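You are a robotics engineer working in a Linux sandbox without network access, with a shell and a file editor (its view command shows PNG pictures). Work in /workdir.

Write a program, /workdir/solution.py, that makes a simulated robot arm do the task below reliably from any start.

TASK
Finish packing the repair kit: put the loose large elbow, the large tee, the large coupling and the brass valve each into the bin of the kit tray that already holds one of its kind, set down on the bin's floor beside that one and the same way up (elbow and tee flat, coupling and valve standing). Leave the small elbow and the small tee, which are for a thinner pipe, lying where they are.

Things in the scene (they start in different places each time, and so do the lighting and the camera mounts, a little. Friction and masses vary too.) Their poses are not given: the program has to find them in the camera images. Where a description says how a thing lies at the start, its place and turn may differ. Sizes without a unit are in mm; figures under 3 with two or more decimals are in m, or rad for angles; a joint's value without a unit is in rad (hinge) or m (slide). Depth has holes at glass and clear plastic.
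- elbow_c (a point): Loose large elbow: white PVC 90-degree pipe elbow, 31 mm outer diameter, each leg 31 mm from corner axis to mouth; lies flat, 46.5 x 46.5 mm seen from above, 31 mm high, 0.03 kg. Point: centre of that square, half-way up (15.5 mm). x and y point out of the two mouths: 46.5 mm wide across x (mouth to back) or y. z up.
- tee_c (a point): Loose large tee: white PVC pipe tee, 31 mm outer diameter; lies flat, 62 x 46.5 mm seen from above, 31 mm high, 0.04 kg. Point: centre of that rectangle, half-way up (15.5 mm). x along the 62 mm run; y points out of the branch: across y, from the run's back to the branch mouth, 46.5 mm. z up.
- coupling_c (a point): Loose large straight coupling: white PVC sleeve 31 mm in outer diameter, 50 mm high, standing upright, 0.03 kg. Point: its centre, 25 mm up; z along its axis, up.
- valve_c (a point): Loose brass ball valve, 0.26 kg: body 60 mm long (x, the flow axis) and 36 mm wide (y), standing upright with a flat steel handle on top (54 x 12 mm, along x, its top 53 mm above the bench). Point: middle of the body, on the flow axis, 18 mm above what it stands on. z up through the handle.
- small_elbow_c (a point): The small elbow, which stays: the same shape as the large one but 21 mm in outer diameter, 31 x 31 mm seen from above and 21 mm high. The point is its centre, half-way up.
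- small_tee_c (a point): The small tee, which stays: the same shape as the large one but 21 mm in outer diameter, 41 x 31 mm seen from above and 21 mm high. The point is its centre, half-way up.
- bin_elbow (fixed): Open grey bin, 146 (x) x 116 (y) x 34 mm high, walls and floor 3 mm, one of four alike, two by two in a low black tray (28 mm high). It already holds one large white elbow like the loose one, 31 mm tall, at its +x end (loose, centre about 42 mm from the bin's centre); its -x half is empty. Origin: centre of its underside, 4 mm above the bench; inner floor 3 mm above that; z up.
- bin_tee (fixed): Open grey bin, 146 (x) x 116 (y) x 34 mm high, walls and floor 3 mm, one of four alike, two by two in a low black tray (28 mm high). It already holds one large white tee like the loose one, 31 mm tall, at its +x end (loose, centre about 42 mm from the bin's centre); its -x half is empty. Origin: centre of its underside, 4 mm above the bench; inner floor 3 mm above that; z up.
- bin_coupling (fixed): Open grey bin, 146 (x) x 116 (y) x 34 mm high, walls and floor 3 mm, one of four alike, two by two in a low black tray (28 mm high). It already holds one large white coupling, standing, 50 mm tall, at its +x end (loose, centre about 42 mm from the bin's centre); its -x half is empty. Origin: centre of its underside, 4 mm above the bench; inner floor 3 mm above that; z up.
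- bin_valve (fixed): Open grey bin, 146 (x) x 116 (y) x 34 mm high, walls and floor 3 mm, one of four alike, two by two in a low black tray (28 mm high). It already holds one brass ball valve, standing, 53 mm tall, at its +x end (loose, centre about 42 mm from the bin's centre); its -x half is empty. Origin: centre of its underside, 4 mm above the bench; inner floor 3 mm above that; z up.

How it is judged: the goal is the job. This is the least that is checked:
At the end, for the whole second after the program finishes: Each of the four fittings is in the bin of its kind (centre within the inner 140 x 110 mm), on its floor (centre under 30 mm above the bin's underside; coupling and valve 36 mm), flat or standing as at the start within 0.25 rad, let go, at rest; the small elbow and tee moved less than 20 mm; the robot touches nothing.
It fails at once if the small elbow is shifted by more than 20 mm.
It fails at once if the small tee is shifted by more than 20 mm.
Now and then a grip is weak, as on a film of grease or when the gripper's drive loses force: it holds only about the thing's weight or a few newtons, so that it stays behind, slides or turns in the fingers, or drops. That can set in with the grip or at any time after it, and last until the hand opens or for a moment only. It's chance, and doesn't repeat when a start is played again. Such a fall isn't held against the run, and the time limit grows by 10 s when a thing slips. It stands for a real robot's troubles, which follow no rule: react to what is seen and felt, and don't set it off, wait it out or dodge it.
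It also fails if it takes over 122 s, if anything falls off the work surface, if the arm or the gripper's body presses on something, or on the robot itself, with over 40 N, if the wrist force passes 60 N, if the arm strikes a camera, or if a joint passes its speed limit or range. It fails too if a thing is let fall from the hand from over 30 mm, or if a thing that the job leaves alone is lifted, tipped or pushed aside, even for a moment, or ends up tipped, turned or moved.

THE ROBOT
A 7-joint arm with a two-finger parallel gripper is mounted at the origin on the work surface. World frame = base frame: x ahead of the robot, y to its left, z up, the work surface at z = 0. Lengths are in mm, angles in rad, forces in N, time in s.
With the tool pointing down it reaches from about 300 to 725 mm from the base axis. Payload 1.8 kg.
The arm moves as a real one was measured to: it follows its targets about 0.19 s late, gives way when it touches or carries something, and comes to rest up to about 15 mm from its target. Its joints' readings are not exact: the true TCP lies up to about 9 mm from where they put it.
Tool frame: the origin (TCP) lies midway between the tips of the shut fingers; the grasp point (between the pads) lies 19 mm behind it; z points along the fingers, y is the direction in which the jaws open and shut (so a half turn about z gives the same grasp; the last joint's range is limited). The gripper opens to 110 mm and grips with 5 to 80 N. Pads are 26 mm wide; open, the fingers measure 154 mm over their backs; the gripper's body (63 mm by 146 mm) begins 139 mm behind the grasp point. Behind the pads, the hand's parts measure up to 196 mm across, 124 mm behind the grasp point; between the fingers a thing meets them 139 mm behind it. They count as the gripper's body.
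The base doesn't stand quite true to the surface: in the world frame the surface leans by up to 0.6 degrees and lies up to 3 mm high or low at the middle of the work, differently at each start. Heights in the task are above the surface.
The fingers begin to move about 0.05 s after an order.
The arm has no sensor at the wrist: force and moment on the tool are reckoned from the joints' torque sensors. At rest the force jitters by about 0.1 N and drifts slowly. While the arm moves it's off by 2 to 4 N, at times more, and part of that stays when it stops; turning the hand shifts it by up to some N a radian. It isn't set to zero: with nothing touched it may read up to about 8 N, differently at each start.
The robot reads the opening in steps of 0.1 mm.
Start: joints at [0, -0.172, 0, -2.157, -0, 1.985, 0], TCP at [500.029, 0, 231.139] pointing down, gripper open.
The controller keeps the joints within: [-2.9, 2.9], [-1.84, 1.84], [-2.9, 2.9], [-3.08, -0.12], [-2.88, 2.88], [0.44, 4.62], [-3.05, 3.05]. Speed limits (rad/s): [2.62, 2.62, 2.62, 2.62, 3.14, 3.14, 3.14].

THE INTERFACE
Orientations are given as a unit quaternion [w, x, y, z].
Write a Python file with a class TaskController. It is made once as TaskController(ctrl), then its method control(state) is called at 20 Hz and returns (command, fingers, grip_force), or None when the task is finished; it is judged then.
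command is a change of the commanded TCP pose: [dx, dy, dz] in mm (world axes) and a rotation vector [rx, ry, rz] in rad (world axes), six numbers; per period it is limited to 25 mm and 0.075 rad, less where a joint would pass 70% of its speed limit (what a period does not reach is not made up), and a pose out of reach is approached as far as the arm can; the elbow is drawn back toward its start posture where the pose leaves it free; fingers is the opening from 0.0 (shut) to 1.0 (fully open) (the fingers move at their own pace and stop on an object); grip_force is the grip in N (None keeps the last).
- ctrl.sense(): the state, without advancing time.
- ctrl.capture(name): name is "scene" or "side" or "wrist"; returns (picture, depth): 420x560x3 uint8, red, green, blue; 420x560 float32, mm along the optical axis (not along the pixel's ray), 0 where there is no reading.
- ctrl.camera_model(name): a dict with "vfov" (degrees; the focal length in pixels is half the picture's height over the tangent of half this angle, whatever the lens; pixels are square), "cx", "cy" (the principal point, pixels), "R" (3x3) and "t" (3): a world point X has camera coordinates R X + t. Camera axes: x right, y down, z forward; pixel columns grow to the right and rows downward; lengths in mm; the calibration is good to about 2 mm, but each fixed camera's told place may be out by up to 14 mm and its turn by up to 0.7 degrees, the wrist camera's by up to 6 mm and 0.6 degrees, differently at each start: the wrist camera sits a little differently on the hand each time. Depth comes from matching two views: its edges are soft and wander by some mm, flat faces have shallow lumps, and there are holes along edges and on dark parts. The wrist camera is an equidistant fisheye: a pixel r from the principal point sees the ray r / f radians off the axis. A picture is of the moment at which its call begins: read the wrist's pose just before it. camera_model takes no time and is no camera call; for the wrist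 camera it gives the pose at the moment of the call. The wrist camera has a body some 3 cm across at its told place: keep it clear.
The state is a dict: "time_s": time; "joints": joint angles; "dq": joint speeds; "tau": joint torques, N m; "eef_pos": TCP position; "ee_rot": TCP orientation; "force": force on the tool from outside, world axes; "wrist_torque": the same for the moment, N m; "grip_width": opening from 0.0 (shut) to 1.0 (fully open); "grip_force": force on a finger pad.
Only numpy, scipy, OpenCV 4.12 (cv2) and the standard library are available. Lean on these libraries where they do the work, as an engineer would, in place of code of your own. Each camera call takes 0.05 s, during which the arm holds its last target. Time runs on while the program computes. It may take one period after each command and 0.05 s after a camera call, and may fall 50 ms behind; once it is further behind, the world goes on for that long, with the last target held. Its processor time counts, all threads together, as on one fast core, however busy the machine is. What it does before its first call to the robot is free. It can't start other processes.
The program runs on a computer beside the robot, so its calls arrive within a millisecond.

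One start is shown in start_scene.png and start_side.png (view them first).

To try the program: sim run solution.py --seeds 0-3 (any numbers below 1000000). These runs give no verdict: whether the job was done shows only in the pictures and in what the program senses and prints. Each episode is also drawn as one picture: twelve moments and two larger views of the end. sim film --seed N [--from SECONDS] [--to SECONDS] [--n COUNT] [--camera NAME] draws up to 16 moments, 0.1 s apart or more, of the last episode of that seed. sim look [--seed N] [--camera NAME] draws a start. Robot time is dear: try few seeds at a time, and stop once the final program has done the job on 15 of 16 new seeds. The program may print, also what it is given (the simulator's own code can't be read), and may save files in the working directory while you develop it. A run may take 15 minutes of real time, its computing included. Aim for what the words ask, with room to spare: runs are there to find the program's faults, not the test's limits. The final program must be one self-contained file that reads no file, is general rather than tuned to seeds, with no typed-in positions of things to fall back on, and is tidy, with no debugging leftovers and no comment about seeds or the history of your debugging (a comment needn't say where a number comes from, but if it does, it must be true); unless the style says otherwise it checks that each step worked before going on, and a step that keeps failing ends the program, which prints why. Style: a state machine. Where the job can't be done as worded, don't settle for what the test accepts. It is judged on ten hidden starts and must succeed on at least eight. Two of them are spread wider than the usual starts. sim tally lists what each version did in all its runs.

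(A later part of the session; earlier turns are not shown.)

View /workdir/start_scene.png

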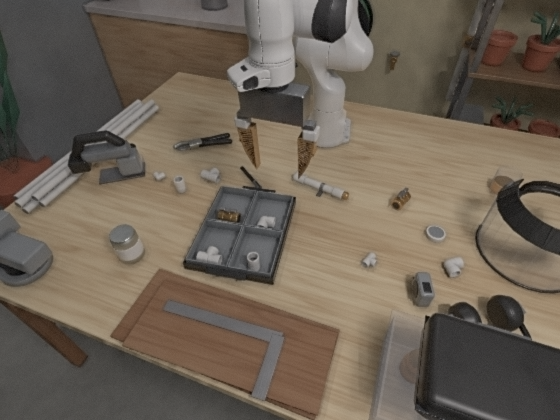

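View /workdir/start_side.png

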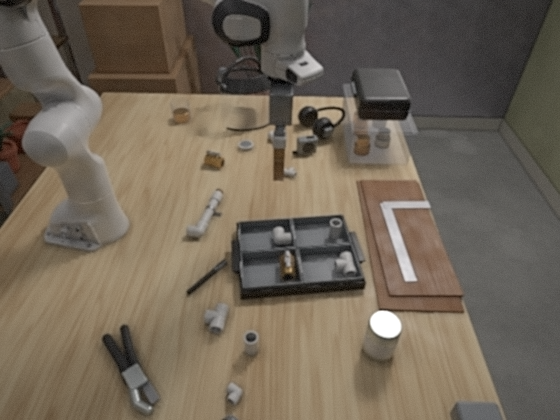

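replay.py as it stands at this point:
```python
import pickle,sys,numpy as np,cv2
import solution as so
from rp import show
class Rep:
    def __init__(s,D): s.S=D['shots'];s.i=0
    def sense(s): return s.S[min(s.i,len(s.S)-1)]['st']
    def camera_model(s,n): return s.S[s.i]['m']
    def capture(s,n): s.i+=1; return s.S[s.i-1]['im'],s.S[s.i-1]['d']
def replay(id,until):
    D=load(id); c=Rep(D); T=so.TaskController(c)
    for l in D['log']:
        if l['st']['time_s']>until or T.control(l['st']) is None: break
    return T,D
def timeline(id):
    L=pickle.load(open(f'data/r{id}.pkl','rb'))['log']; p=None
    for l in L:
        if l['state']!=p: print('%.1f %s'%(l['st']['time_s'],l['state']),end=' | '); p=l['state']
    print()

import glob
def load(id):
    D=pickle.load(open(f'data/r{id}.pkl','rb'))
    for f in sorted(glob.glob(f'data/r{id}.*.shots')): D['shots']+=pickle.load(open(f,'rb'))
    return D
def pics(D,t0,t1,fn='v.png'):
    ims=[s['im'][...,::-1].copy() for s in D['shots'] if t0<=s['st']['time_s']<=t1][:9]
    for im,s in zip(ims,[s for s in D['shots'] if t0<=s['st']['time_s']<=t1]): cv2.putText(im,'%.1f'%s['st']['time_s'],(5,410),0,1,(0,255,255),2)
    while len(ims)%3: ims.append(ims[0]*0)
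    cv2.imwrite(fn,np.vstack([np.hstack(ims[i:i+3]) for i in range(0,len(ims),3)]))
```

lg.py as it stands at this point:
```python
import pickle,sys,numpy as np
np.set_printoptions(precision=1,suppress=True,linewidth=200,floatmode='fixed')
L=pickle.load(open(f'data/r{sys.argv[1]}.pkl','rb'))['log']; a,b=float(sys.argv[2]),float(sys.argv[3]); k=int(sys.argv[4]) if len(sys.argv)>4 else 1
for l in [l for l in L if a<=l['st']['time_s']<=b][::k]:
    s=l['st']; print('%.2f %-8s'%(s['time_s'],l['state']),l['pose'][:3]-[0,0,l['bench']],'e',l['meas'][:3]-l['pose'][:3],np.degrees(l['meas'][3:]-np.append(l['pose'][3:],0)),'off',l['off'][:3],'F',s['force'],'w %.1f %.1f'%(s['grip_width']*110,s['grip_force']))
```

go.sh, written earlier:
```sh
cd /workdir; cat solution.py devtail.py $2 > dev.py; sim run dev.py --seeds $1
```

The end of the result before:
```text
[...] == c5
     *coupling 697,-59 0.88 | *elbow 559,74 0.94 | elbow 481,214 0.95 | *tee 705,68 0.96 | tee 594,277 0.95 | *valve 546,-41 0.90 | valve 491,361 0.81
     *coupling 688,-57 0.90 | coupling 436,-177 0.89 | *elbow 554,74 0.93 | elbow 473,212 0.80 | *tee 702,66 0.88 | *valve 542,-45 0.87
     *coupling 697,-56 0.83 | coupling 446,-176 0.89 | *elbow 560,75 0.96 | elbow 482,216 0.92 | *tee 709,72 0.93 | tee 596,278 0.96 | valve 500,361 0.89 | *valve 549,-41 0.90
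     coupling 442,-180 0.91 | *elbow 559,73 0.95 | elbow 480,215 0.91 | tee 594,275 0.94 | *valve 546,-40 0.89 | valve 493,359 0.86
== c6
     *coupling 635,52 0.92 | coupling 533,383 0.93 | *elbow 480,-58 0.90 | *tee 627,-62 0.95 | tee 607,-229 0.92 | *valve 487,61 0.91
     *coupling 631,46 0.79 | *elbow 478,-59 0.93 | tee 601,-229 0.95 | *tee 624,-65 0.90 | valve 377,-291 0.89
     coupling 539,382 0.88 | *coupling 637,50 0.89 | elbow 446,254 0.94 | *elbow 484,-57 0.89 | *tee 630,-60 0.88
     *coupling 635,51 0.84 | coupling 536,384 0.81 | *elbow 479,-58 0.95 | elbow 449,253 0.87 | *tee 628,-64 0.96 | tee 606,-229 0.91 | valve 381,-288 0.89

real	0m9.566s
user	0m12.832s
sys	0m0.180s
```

```bash
cd /workdir; sed -i 's/for offset in (-24, -12, 0, 12, 24):/for offset in np.linspace(-32, 32, 7):/; s/ > tip + 4):/ > tip + 2):/; s/z.max() - 14, 4)/z.max() - 15, 4)/; s/if swept.sum() < 40:/if swept.sum() < 25:/' solution.py; python3 t8.py | head -4; time bash go.sh 7-10 inj.py
```

```text
True (array([575.61, -93.21,  28.05]), np.float64(0.9436906124272234)) 0.8649879792761922 Grasp(pose=array([ 581.86, -113.62,   39.91,   -1.31,    0.  ]), width=np.float64(30.57961949129095), opening=np.float64(54.57961949129095), gap=np.float32(2.0), score=np.float64(-20.846466378589582)) 0.04090571403503418 0.04720616340637207
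True (array([574.94, -92.66,  28.21]), np.float64(0.9378320877374208)) 0.9128800528219829 Grasp(pose=array([583.33, -85.96,  20.73,   0.79,   0.  ]), width=np.float64(46.08581492173043), opening=np.float64(54.08581492173043), gap=np.float32(2.0), score=np.float64(-21.917683505477587)) 0.04082798957824707 0.04630398750305176
True (array([575.86, -93.  ,  27.95]), np.float64(0.9554684339363252)) 0.8104135932524789 None 0.03860068321228027 0.05359005928039551
True (array([578.48, -91.67,  28.24]), np.float64(0.9447855863073852)) 0.8662922322557435 None 0.03999018669128418 0.05117201805114746
seed 7: ran (92.29 s, 3.54 s of it while the program computed)
  peaks (forces smoothed over 0.04 s; joint_speed as a share of its limit): {'wrist_N': 9.79, 'joint_speed': 0.52}
  printed:
    ID 16705
    drops {'tee': 0.7728283522844367, 'coupling': 0.4167307761111205}
       6.6   grasp elbow [483.08 220.67   4.     0.37   0.  ] open 70 gap 12 fit 0.95
             held [ 2.55 -0.15  0.43] turn 0.00 score 0.98 w 44.3
             held [-0.02 -0.15  0.1 ] turn 0.00 score 0.94 w 44.3
      15.5   placed [490.99  91.85   9.46  -0.1    0.  ] gap 10
      16.1 s  elbow: packed
             in bin at [-24.12  -1.54] z 22.5 lean 0.00 fit 0.94
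      18.3   grasp valve [498.77 365.64   4.    -0.15   0.  ] open 60 gap 40 fit 0.95
             held [-0.46  0.21  0.06] turn 0.00 score 0.93 w 33.0
             held [ 0.4  -0.34  2.93] turn 0.00 score 0.93 w 31.8
      28.4   placed [480.55 -28.54  12.59  -0.1    0.  ] gap 15
      29.0 s  valve: packed
             in bin at [-24.05  -1.27] z 25.0 lean 0.00 fit 0.94
      30.5   grasp coupling [ 441.09 -175.43   10.      0.26    0.  ] open 55 gap 40 fit 0.97
             held [ 1.58 -0.37  0.06] turn 0.00 score 0.93 w 27.4
      35.9   INJECT drop at [ 517.37 -171.32   67.35]
      36.2 s  coupling: is held with 0 N, has slid 0 mm and turned 0.00 rad
      36.7 s  coupling: slipped out of the fingers
      39.0 s  coupling: not packed yet, leaning 1.56 rad
      42.0 s  coupling: not where it was seen last
      50.2 s  coupling: not packed yet, leaning 1.52 rad
      53.7 s  coupling: not where it was seen last
      61.9 s  coupling: not packed yet, leaning 1.56 rad
      65.3 s  coupling: not where it was seen last
      70.0 s  coupling: not packed yet, leaning 1.52 rad
      72.5 s  coupling: not where it was seen last
      83.1 s  coupling: not packed yet, leaning 1.52 rad
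      86.2 s  coupling: not where it was seen last
      90.8 s  coupling: not packed yet, leaning 1.57 rad
    Stopped approach the coupling is still not packed after 6 attempts
seed 8: ran (76.97 s, 0.97 s of it while the program computed)
  peaks (forces smoothed over 0.04 s; joint_speed as a share of its limit): {'wrist_N': 7.07, 'joint_speed': 0.49}
  printed:
    ID 41948
    drops {'elbow': 0.1835373715000795, 'valve': 0.23003561143611062}
       6.8   grasp coupling [463.05 331.58  10.    -0.     0.  ] open 55 gap 40 fit 0.96
             held [ 0.71 -1.05 -0.02] turn 0.00 score 0.90 w 28.3
             held [-0.86  2.15  0.06] turn 0.00 score 0.87 w 28.3
      17.2   placed [586.45 -66.95  13.38   0.12   0.  ] gap 16
      17.8 s  coupling: packed
             in bin at [-22.64   0.08] z 32.0 lean 0.00 fit 0.96
      19.4   grasp elbow [ 513.65 -301.29    4.     -0.03    0.  ] open 70 gap 40 fit 0.97
             held [1.36 0.22 0.55] turn 0.00 score 0.97 w 44.1
      24.3   INJECT drop at [ 527.41 -270.92   77.68]
      24.6 s  elbow: is held with 0 N, has slid 0 mm and turned 0.00 rad
      25.1 s  elbow: slipped out of the fingers
      25.1   placed [ 546.7  -231.92    2.76    0.      0.  ] gap 40
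      27.4 s  elbow: not packed yet, leaning 0.00 rad
      28.6   grasp elbow [ 482.05 -275.42    4.     -0.64    0.  ] open 70 gap 23 fit 0.97
             held [-1.4   0.03  0.41] turn 0.00 score 0.97 w 43.8
             held [0.26 0.04 0.06] turn 0.00 score 0.97 w 43.8
      38.9   placed [572.    51.26   9.49   0.13   0.  ] gap 10
      39.4 s  elbow: packed
             in bin at [-21.42  -1.83] z 22.5 lean 0.00 fit 0.97
      41.5   grasp valve [441.08 197.58   4.    -1.13   0.  ] open 60 gap 40 fit 0.94
             held [-1.64  0.64  0.06] turn 0.00 score 0.93 w 33.0
      46.2   INJECT drop at [440.38 169.5   60.75]
      46.5 s  valve: is held with 0 N, has slid 0 mm and turned 0.00 rad
      47.1 s  valve: slipped out of the fingers
      49.6 s  valve: not packed yet, leaning 0.00 rad
      51.8   grasp valve [447.61 141.73   4.    -1.1    0.  ] open 60 gap 12 fit 0.94
             held [-0.84  0.44  2.67] turn 0.00 score 0.90 w 31.8
             held [-0.06 -0.1  -0.05] turn 0.00 score 0.93 w 31.8
      61.4   placed [433.26 -85.19  12.01   0.12   0.  ] gap 14
      61.9 s  valve: packed
             in bin at [-21.89  -1.41] z 25.0 lean 0.00 fit 0.94
      63.7   grasp tee [ 417.15 -249.36    4.      1.22    0.  ] open 70 gap 39 fit 0.97
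             held [2.01 0.42 0.63] turn 0.00 score 0.98 w 43.1
             held [-0.13  0.14 -0.06] turn 0.00 score 0.98 w 43.1
      73.7   placed [415.93  33.24   9.33   0.13   0.  ] gap 10
      74.3 s  tee: packed
             in bin at [-24.48  -2.28] z 22.5 lean 0.00 fit 0.98
    All four fittings are packed.
seed 9: ran (59.18 s, 1.48 s of it while the program computed)
  peaks (forces smoothed over 0.04 s; joint_speed as a share of its limit): {'wrist_N': 6.61, 'joint_speed': 0.45}
  printed:
    ID 01611
    drops {'elbow': 0.5256325570045511, 'tee': 0.8809718764257528}
       6.5   grasp valve [393.98 278.15   4.    -0.17   0.  ] open 60 gap 40 fit 0.93
             held [-1.29 -0.04  0.62] turn 0.00 score 0.93 w 33.0
             held [-0.11  0.16 -0.  ] turn 0.00 score 0.94 w 33.0
      16.0   placed [494.5   34.03   9.8    0.12   0.  ] gap 14
      16.6 s  valve: not where it was set down
             in bin at [-23.7   -0.02] z 24.4 lean 0.01 fit 0.94
      19.9 s  valve: packed
      22.2   grasp coupling [ 495.72 -224.25   10.     -0.26    0.  ] open 55 gap 28 fit 0.97
             held [-1.11  0.24  0.66] turn 0.00 score 0.91 w 28.3
             held [ 0.14  0.03 -0.02] turn 0.00 score 0.90 w 28.3
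      31.8   placed [642.45  49.77  14.23   0.11   0.  ] gap 16
      32.3 s  coupling: packed
             in bin at [-25.32  -0.78] z 32.0 lean 0.00 fit 0.97
      33.5   grasp tee [644.35 169.96   4.     0.01   0.  ] open 58 gap 10 fit 0.96
             held [-0.52  0.11  0.82] turn 0.00 score 0.98 w 43.9
      38.9   INJECT drop at [541.28 -20.08  82.53]
      39.2 s  tee: is held with 0 N, has slid 0 mm and turned 0.00 rad
      39.7 s  tee: slipped out of the fingers
      41.9 s  tee: not packed yet, leaning 0.91 rad
      43.4   grasp tee [501.23 -82.12  20.74   0.52   0.  ] open 49 gap 11 fit 0.94
             held [1.13 4.37 0.06] turn 0.00 score 0.93 w 26.7
             held [0.05 0.19 0.13] turn 0.00 score 0.97 w 26.7
             held [-0.55  0.05 -0.2 ] turn 0.00 score 0.96 w 26.7
             held [ 0.41 -0.15 -0.01] turn 0.00 score 0.97 w 26.7
             held [-0.25 -0.01  0.1 ] turn 0.00 score 0.96 w 26.7
             held [ 0.09  0.23 -0.06] turn 0.00 score 0.97 w 26.7
    Stopped aim the tee is still not packed after 6 attempts
seed 10: stopped at 122.01 s: out of time (122.01 s, 1.36 s of it while the program computed)
  peaks (forces smoothed over 0.04 s; joint_speed as a share of its limit): {'wrist_N': 6.04, 'joint_speed': 0.64}
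  printed:
    ID 45538
    drops {'coupling': 0.1093314748523879, 'elbow': 0.2042611667536078}
       6.6   grasp coupling [323.17 354.6   10.     0.79   0.  ] open 55 gap 20 fit 0.95
             held [ 0.87 -0.14 -0.6 ] turn 0.00 score 0.89 w 28.3
      11.5   INJECT drop at [372.96 342.22  85.97]
      11.8 s  coupling: is held with 0 N, has slid 0 mm and turned 0.00 rad
             held [-6.45 -2.83 13.84] turn 0.00 score 0.44 w 27.7
      12.2 s  coupling: is held with 35 N, has slid 16 mm and turned 0.00 rad
             held [-1.24  3.06 10.39] turn 0.14 score 0.84 w 27.7
      14.0 s  coupling: is held with 35 N, has slid 11 mm and turned 0.14 rad
      17.4   placed [308.93 332.11  31.4    0.67   0.  ] gap 40
      17.9 s  coupling: not packed yet, leaning 0.00 rad
             in bin at [-276.24  234.68] z 25.0 lean 0.00 fit 0.96
      18.5   grasp coupling [306.47 330.39  10.     0.79   0.  ] open 55 gap 40 fit 0.92
             held [-0.35 -1.11 -0.39] turn 0.00 score 0.92 w 28.3
             held [-0.43  0.33  0.06] turn 0.00 score 0.92 w 28.3
      29.6   placed [643.71 -87.88  12.93  -0.14   0.  ] gap 16
      30.1 s  coupling: packed
             in bin at [-24.57   0.31] z 32.0 lean 0.00 fit 0.95
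      31.8   grasp elbow [ 451.36 -291.65    4.     -0.12    0.  ] open 70 gap 40 fit 0.96
             held [ 0.95 -0.83 -0.16] turn 0.00 score 0.98 w 43.9
      36.6   INJECT drop at [ 471.   -255.67   80.96]
      37.0 s  elbow: is held with 0 N, has slid 0 mm and turned 0.00 rad
      37.4 s  elbow: slipped out of the fingers
      37.4   placed [ 498.09 -216.28    1.76   -0.12    0.  ] gap 28
      39.7 s  elbow: not packed yet, leaning 0.00 rad
      41.0   grasp elbow [ 464.63 -298.32    4.     -0.21    0.  ] open 70 gap 40 fit 0.96
             held [ 1.29 -0.79  0.1 ] turn 0.00 score 0.97 w 44.1
             held [0.11 0.39 0.01] turn 0.00 score 0.98 w 44.1
      51.7   placed [658.04  30.84   9.29  -0.12   0.  ] gap 8
      52.3 s  elbow: packed
             in bin at [-27.63  -0.64] z 22.5 lean 0.00 fit 0.97
      54.6   grasp tee [ 643.34 -314.73    4.     -0.22    0.  ] open 86 gap 40 fit 0.97
             held [ 0.46 -0.76 -0.4 ] turn 0.00 score 0.97 w 59.6
             held [-0.18  0.3  -0.07] turn 0.00 score 0.98 w 59.6
      64.0   placed [ 601.56 -295.1     1.68   -0.22    0.  ] gap 40
      64.5 s  tee: not packed yet, leaning 0.00 rad
             in bin at [ -40.33 -210.5 ] z 15.5 lean 0.00 fit 0.97
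      66.9   grasp tee [ 604.28 -297.85    4.     -1.82    0.  ] open 70 gap 36 fit 0.97
             held [-1.66 -0.86 -0.35] turn 0.00 score 0.98 w 45.3
      69.8 s  tee: is held with 6 N, has slid 2 mm and turned 0.00 rad
      71.8   placed [ 604.28 -297.85    1.41   -1.82    0.  ] gap 40
      72.4 s  tee: not packed yet, leaning 0.00 rad
             in bin at [ -38.27 -212.26] z 15.5 lean 0.00 fit 0.97
      72.8   grasp tee [ 606.33 -299.31    4.     -1.84    0.  ] open 70 gap 36 fit 0.97
             held [-1.56 -0.65 -0.31] turn 0.00 score 0.97 w 43.1
             held [-0.1  -0.35  0.02] turn 0.00 score 0.93 w 43.1
      83.3   placed [515.75  51.43   8.94  -0.13   0.  ] gap 9
      83.9 s  tee: packed
             in bin at [-23.24  -1.59] z 22.5 lean 0.00 fit 0.98
      85.6   grasp valve [448.78 309.37   9.49  -0.46   0.3 ] open 78 gap 12 fit 0.98
             held [-0.33 -2.3   1.34] turn 0.00 score 0.98 w 57.4
             held [-0.17  0.77 -0.08] turn 0.00 score 0.98 w 57.4
      95.2   placed [429.01 286.68   7.67  -0.46  -0.11] gap 40
      95.8 s  valve: not packed yet, leaning 1.58 rad
             in bin at [-134.71  214.26] z 18.5 lean 1.58 fit 0.98
      96.3   grasp valve [426.47 286.49  13.61  -0.47   0.78] open 84 gap 36 fit 0.97
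             held [1.42 2.72 2.88] turn 0.00 score 0.95 w 56.9
             held [-0.11  0.19  0.03] turn 0.00 score 0.94 w 56.9
     107.1   placed [428.22 288.65  12.71  -0.47  -0.79] gap 39
     108.7 s  valve: not packed yet, leaning 0.00 rad
             in bin at [-130.64  210.8 ] z 18.0 lean 0.00 fit 0.93
     111.1   grasp valve [432.1  280.88   4.     1.1    0.  ] open 60 gap 40 fit 0.93
             held [ 2.45 -0.9  -0.55] turn 0.00 score 0.94 w 31.9
             held [-0.55  0.4   0.07] turn 0.00 score 0.95 w 31.9
     121.0   placed [493.71 -65.53   8.83  -0.13   0.  ] gap 14
     121.7 s  valve: packed
             in bin at [-23.85  -1.44] z 25.0 lean 0.00 fit 0.93
seed 7 drawn, picture: /workdir/pics/film_21_7.png
seed 8 drawn, picture: /workdir/pics/film_21_8.png
seed 9 drawn, picture: /workdir/pics/film_21_9.png
seed 10 drawn, picture: /workdir/pics/film_21_10.png
4 run

real	3m4.729s
user	0m0.033s
sys	0m0.017s
```

```bash
cd /workdir; cat > t9.py <<'E'
from replay import *
T,D=replay('16705',0); pics(D,36,62,'v1.png')
T,D=replay('45538',0); S=D['shots']; D['shots']=[s for s in S if 6<s['st']['time_s']<19 or 54<s['st']['time_s']<55 or 84<s['st']['time_s']<86]; pics(D,0,100,'v2.png')
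T,D=replay('01611',16.6); v=T.view;p=T.parts['valve']
for P in v.blobs(True,p.centre[:2],70):
    u=P[:,2]>T.clutter.at(P[:,:2])+5; print(len(P),u.sum(),np.ptp(P,axis=0),v.fit('valve',P[u])[2:] if u.sum()>10 else 0)
pics(D,16,20); print(v.bench_saturation,v.shows(p))
E
python3 t9.py
```

View /workdir/v1.png

View /workdir/v2.png

View /workdir/v.png

```text
  16.6 s  valve: not where it was set down
74.0 True
```

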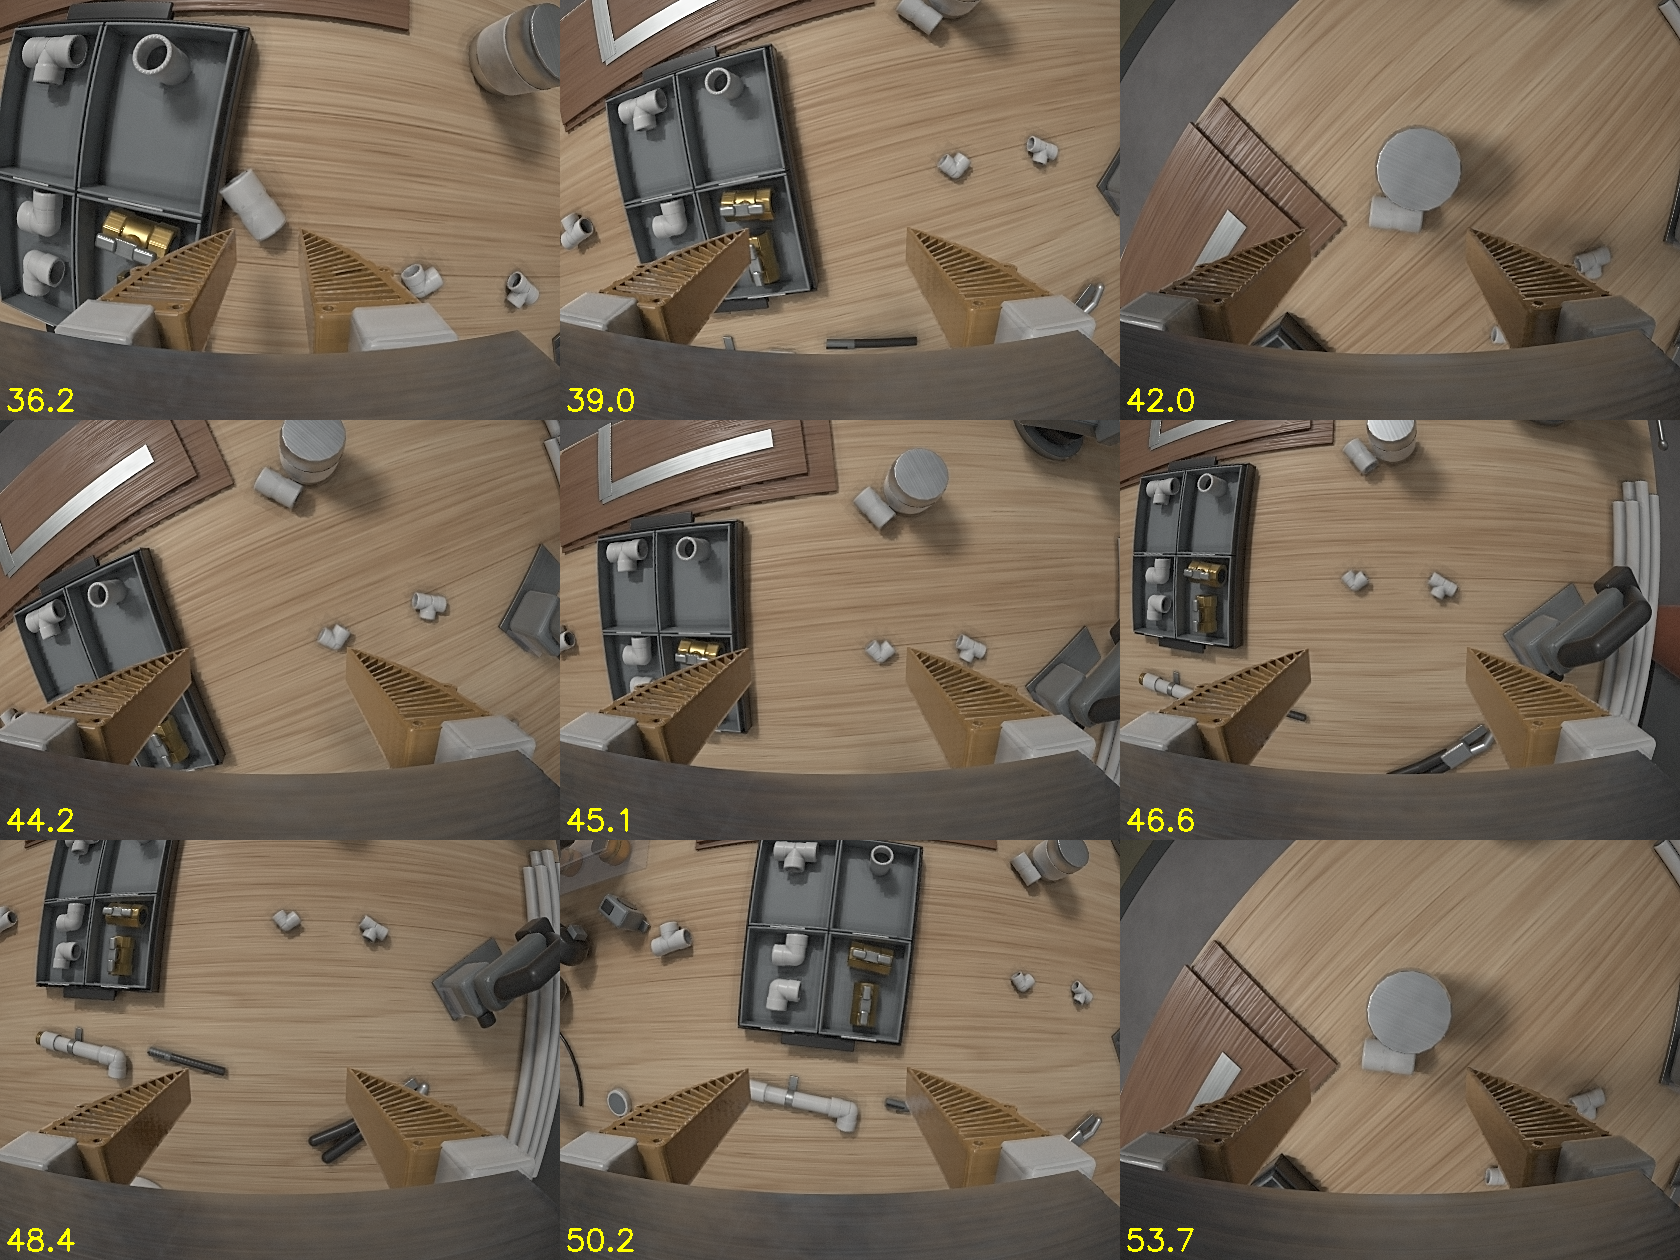

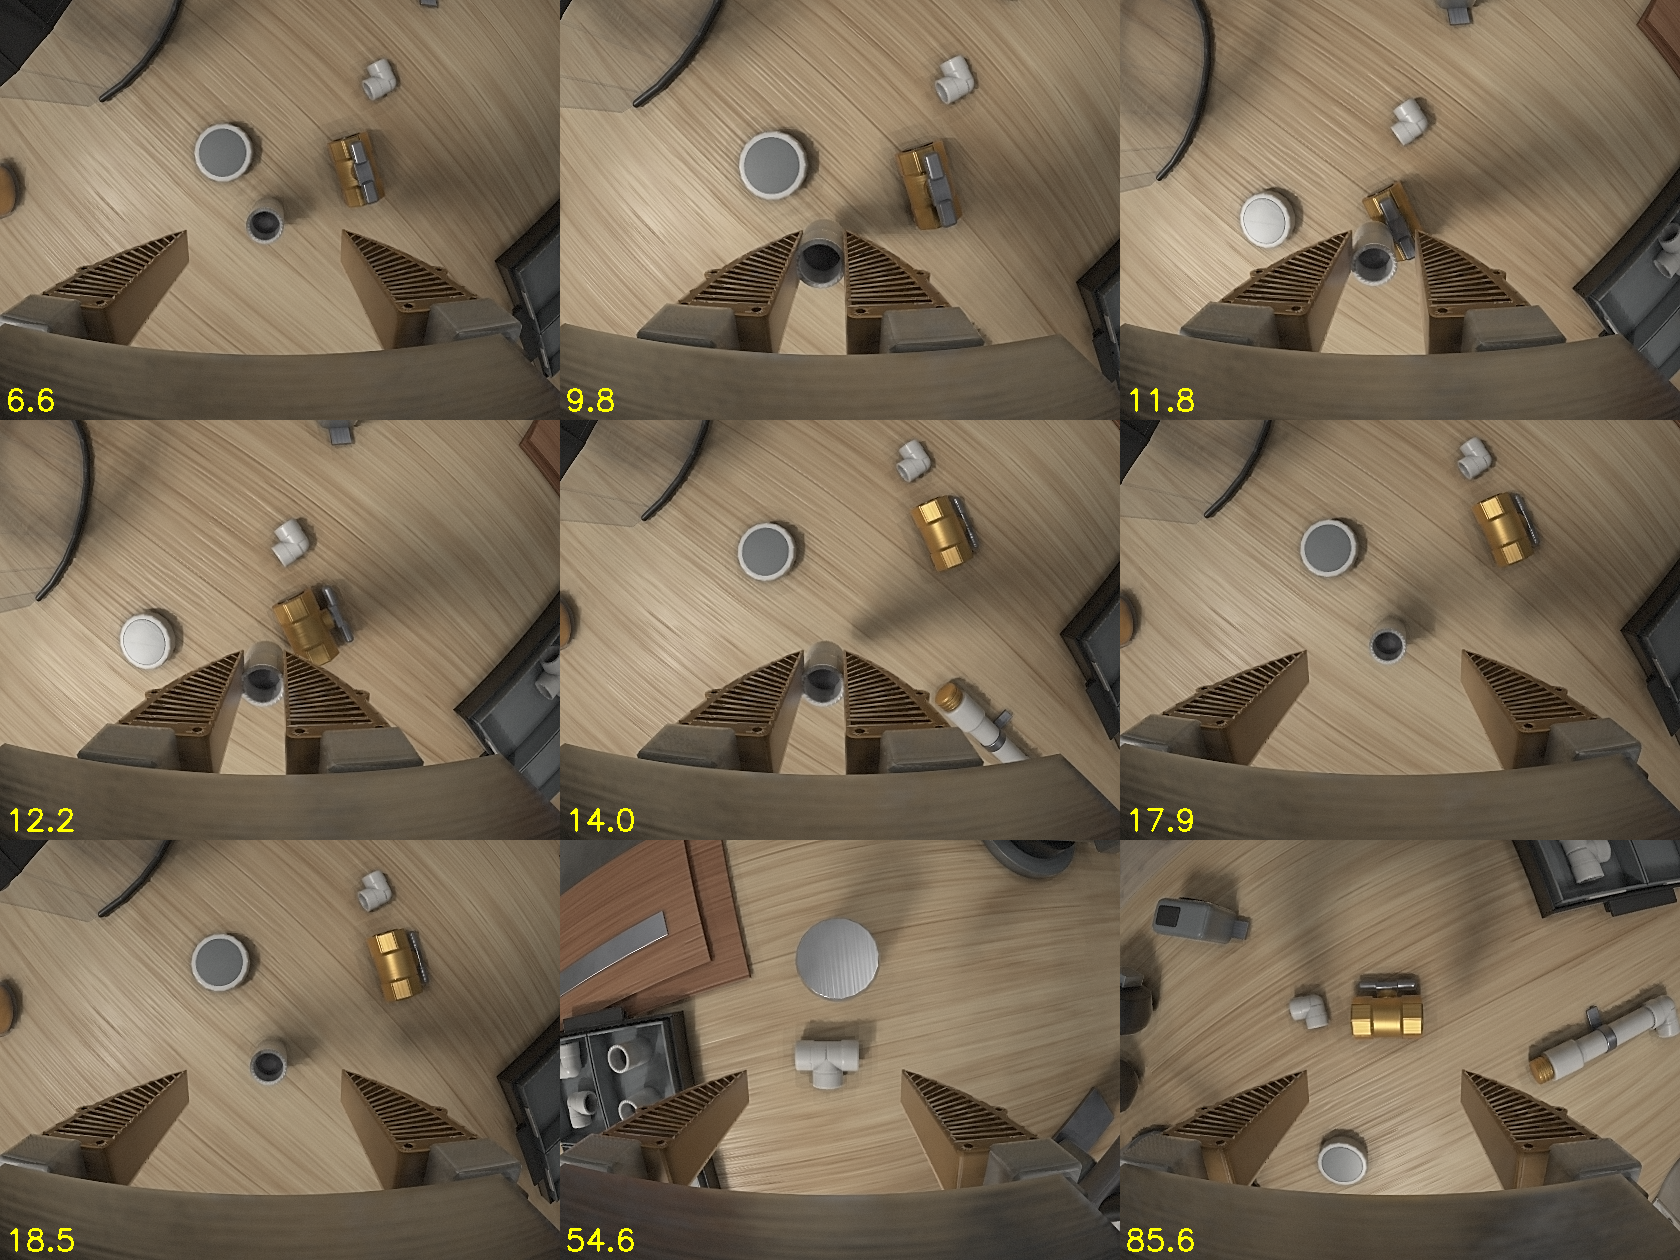

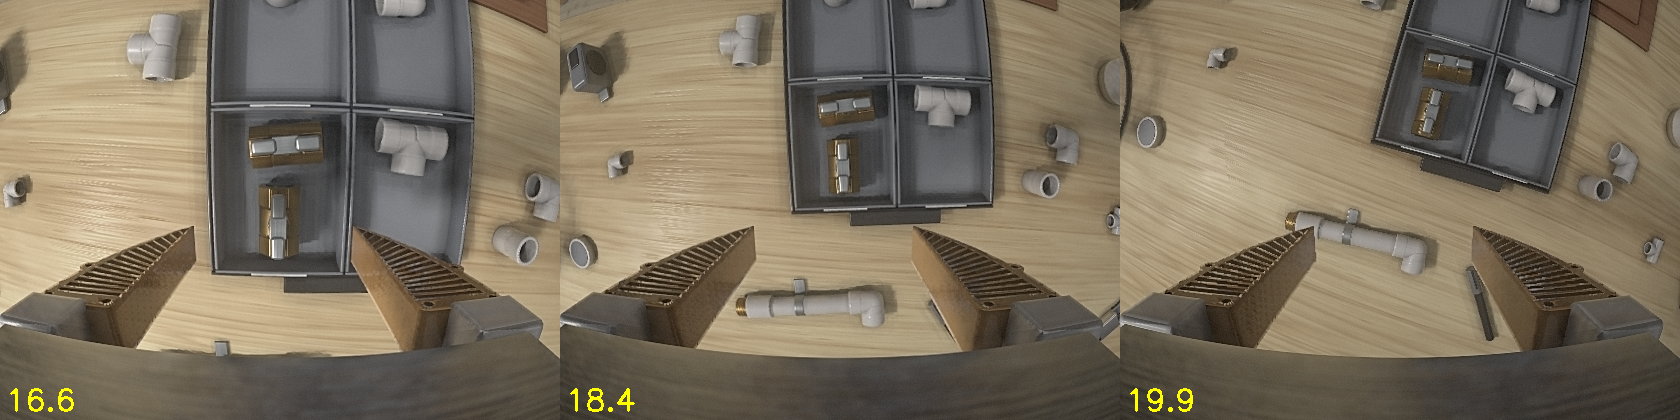

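```bash
cd /workdir; cat > t10.py <<'E'
from replay import *
T,D=replay('01611',16.6); v=T.view;p=T.parts['valve']
k=v.valid&(np.linalg.norm(v.points[...,:2]-p.centre[:2],axis=-1)<36)&(v.points[...,2]>18)&(v.points[...,2]<46); print(np.percentile(v.hsv[k],[10,25,50,75,90],axis=0))
T,D=replay('01611',55); print(T.held,T.held.up,T.arm.pose,T.resting_pitch(),T.placing,T.plan_right_here())
E
python3 t10.py; python3 lg.py 16705 21 25 | awk '{print $1,$2,$(NF-1),$NF}' | uniq -f2
```

```text
  16.6 s  valve: not where it was set down
[[ 18.  75.  70.]
 [ 18.  87.  75.]
 [ 18.  95.  80.]
 [ 19. 107. 101.]
 [ 19. 118. 112.]]
  16.6 s  valve: not where it was set down
  19.9 s  valve: packed
  32.3 s  coupling: packed
  39.2 s  tee: is held with 0 N, has slid 0 mm and turned 0.00 rad
  39.7 s  tee: slipped out of the fingers
  41.9 s  tee: not packed yet, leaning 0.91 rad
Part(kind='tee', rotation=array([[ 1.  , -0.01,  0.01],
       [-0.  ,  0.6 ,  0.8 ],
       [-0.01, -0.8 ,  0.6 ]]), centre=array([33.83,  4.45, -8.63]), score=np.float64(0.9651629215842058)) [0.01 0.8  0.6 ] [ 284.24 -199.98  221.5    -0.68    0.  ] 0.0 Placing(pose=array([ 333.9 , -157.48,   12.97,   -1.05,    0.  ]), floor=0.0, gap=np.float32(20.0), score=np.float64(19.720942032821515)) None
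21.02 grasp 33.0 35.2
21.82 carry 32.5 22.4
21.88 carry 33.1 15.6
21.93 carry 31.8 35.0
```

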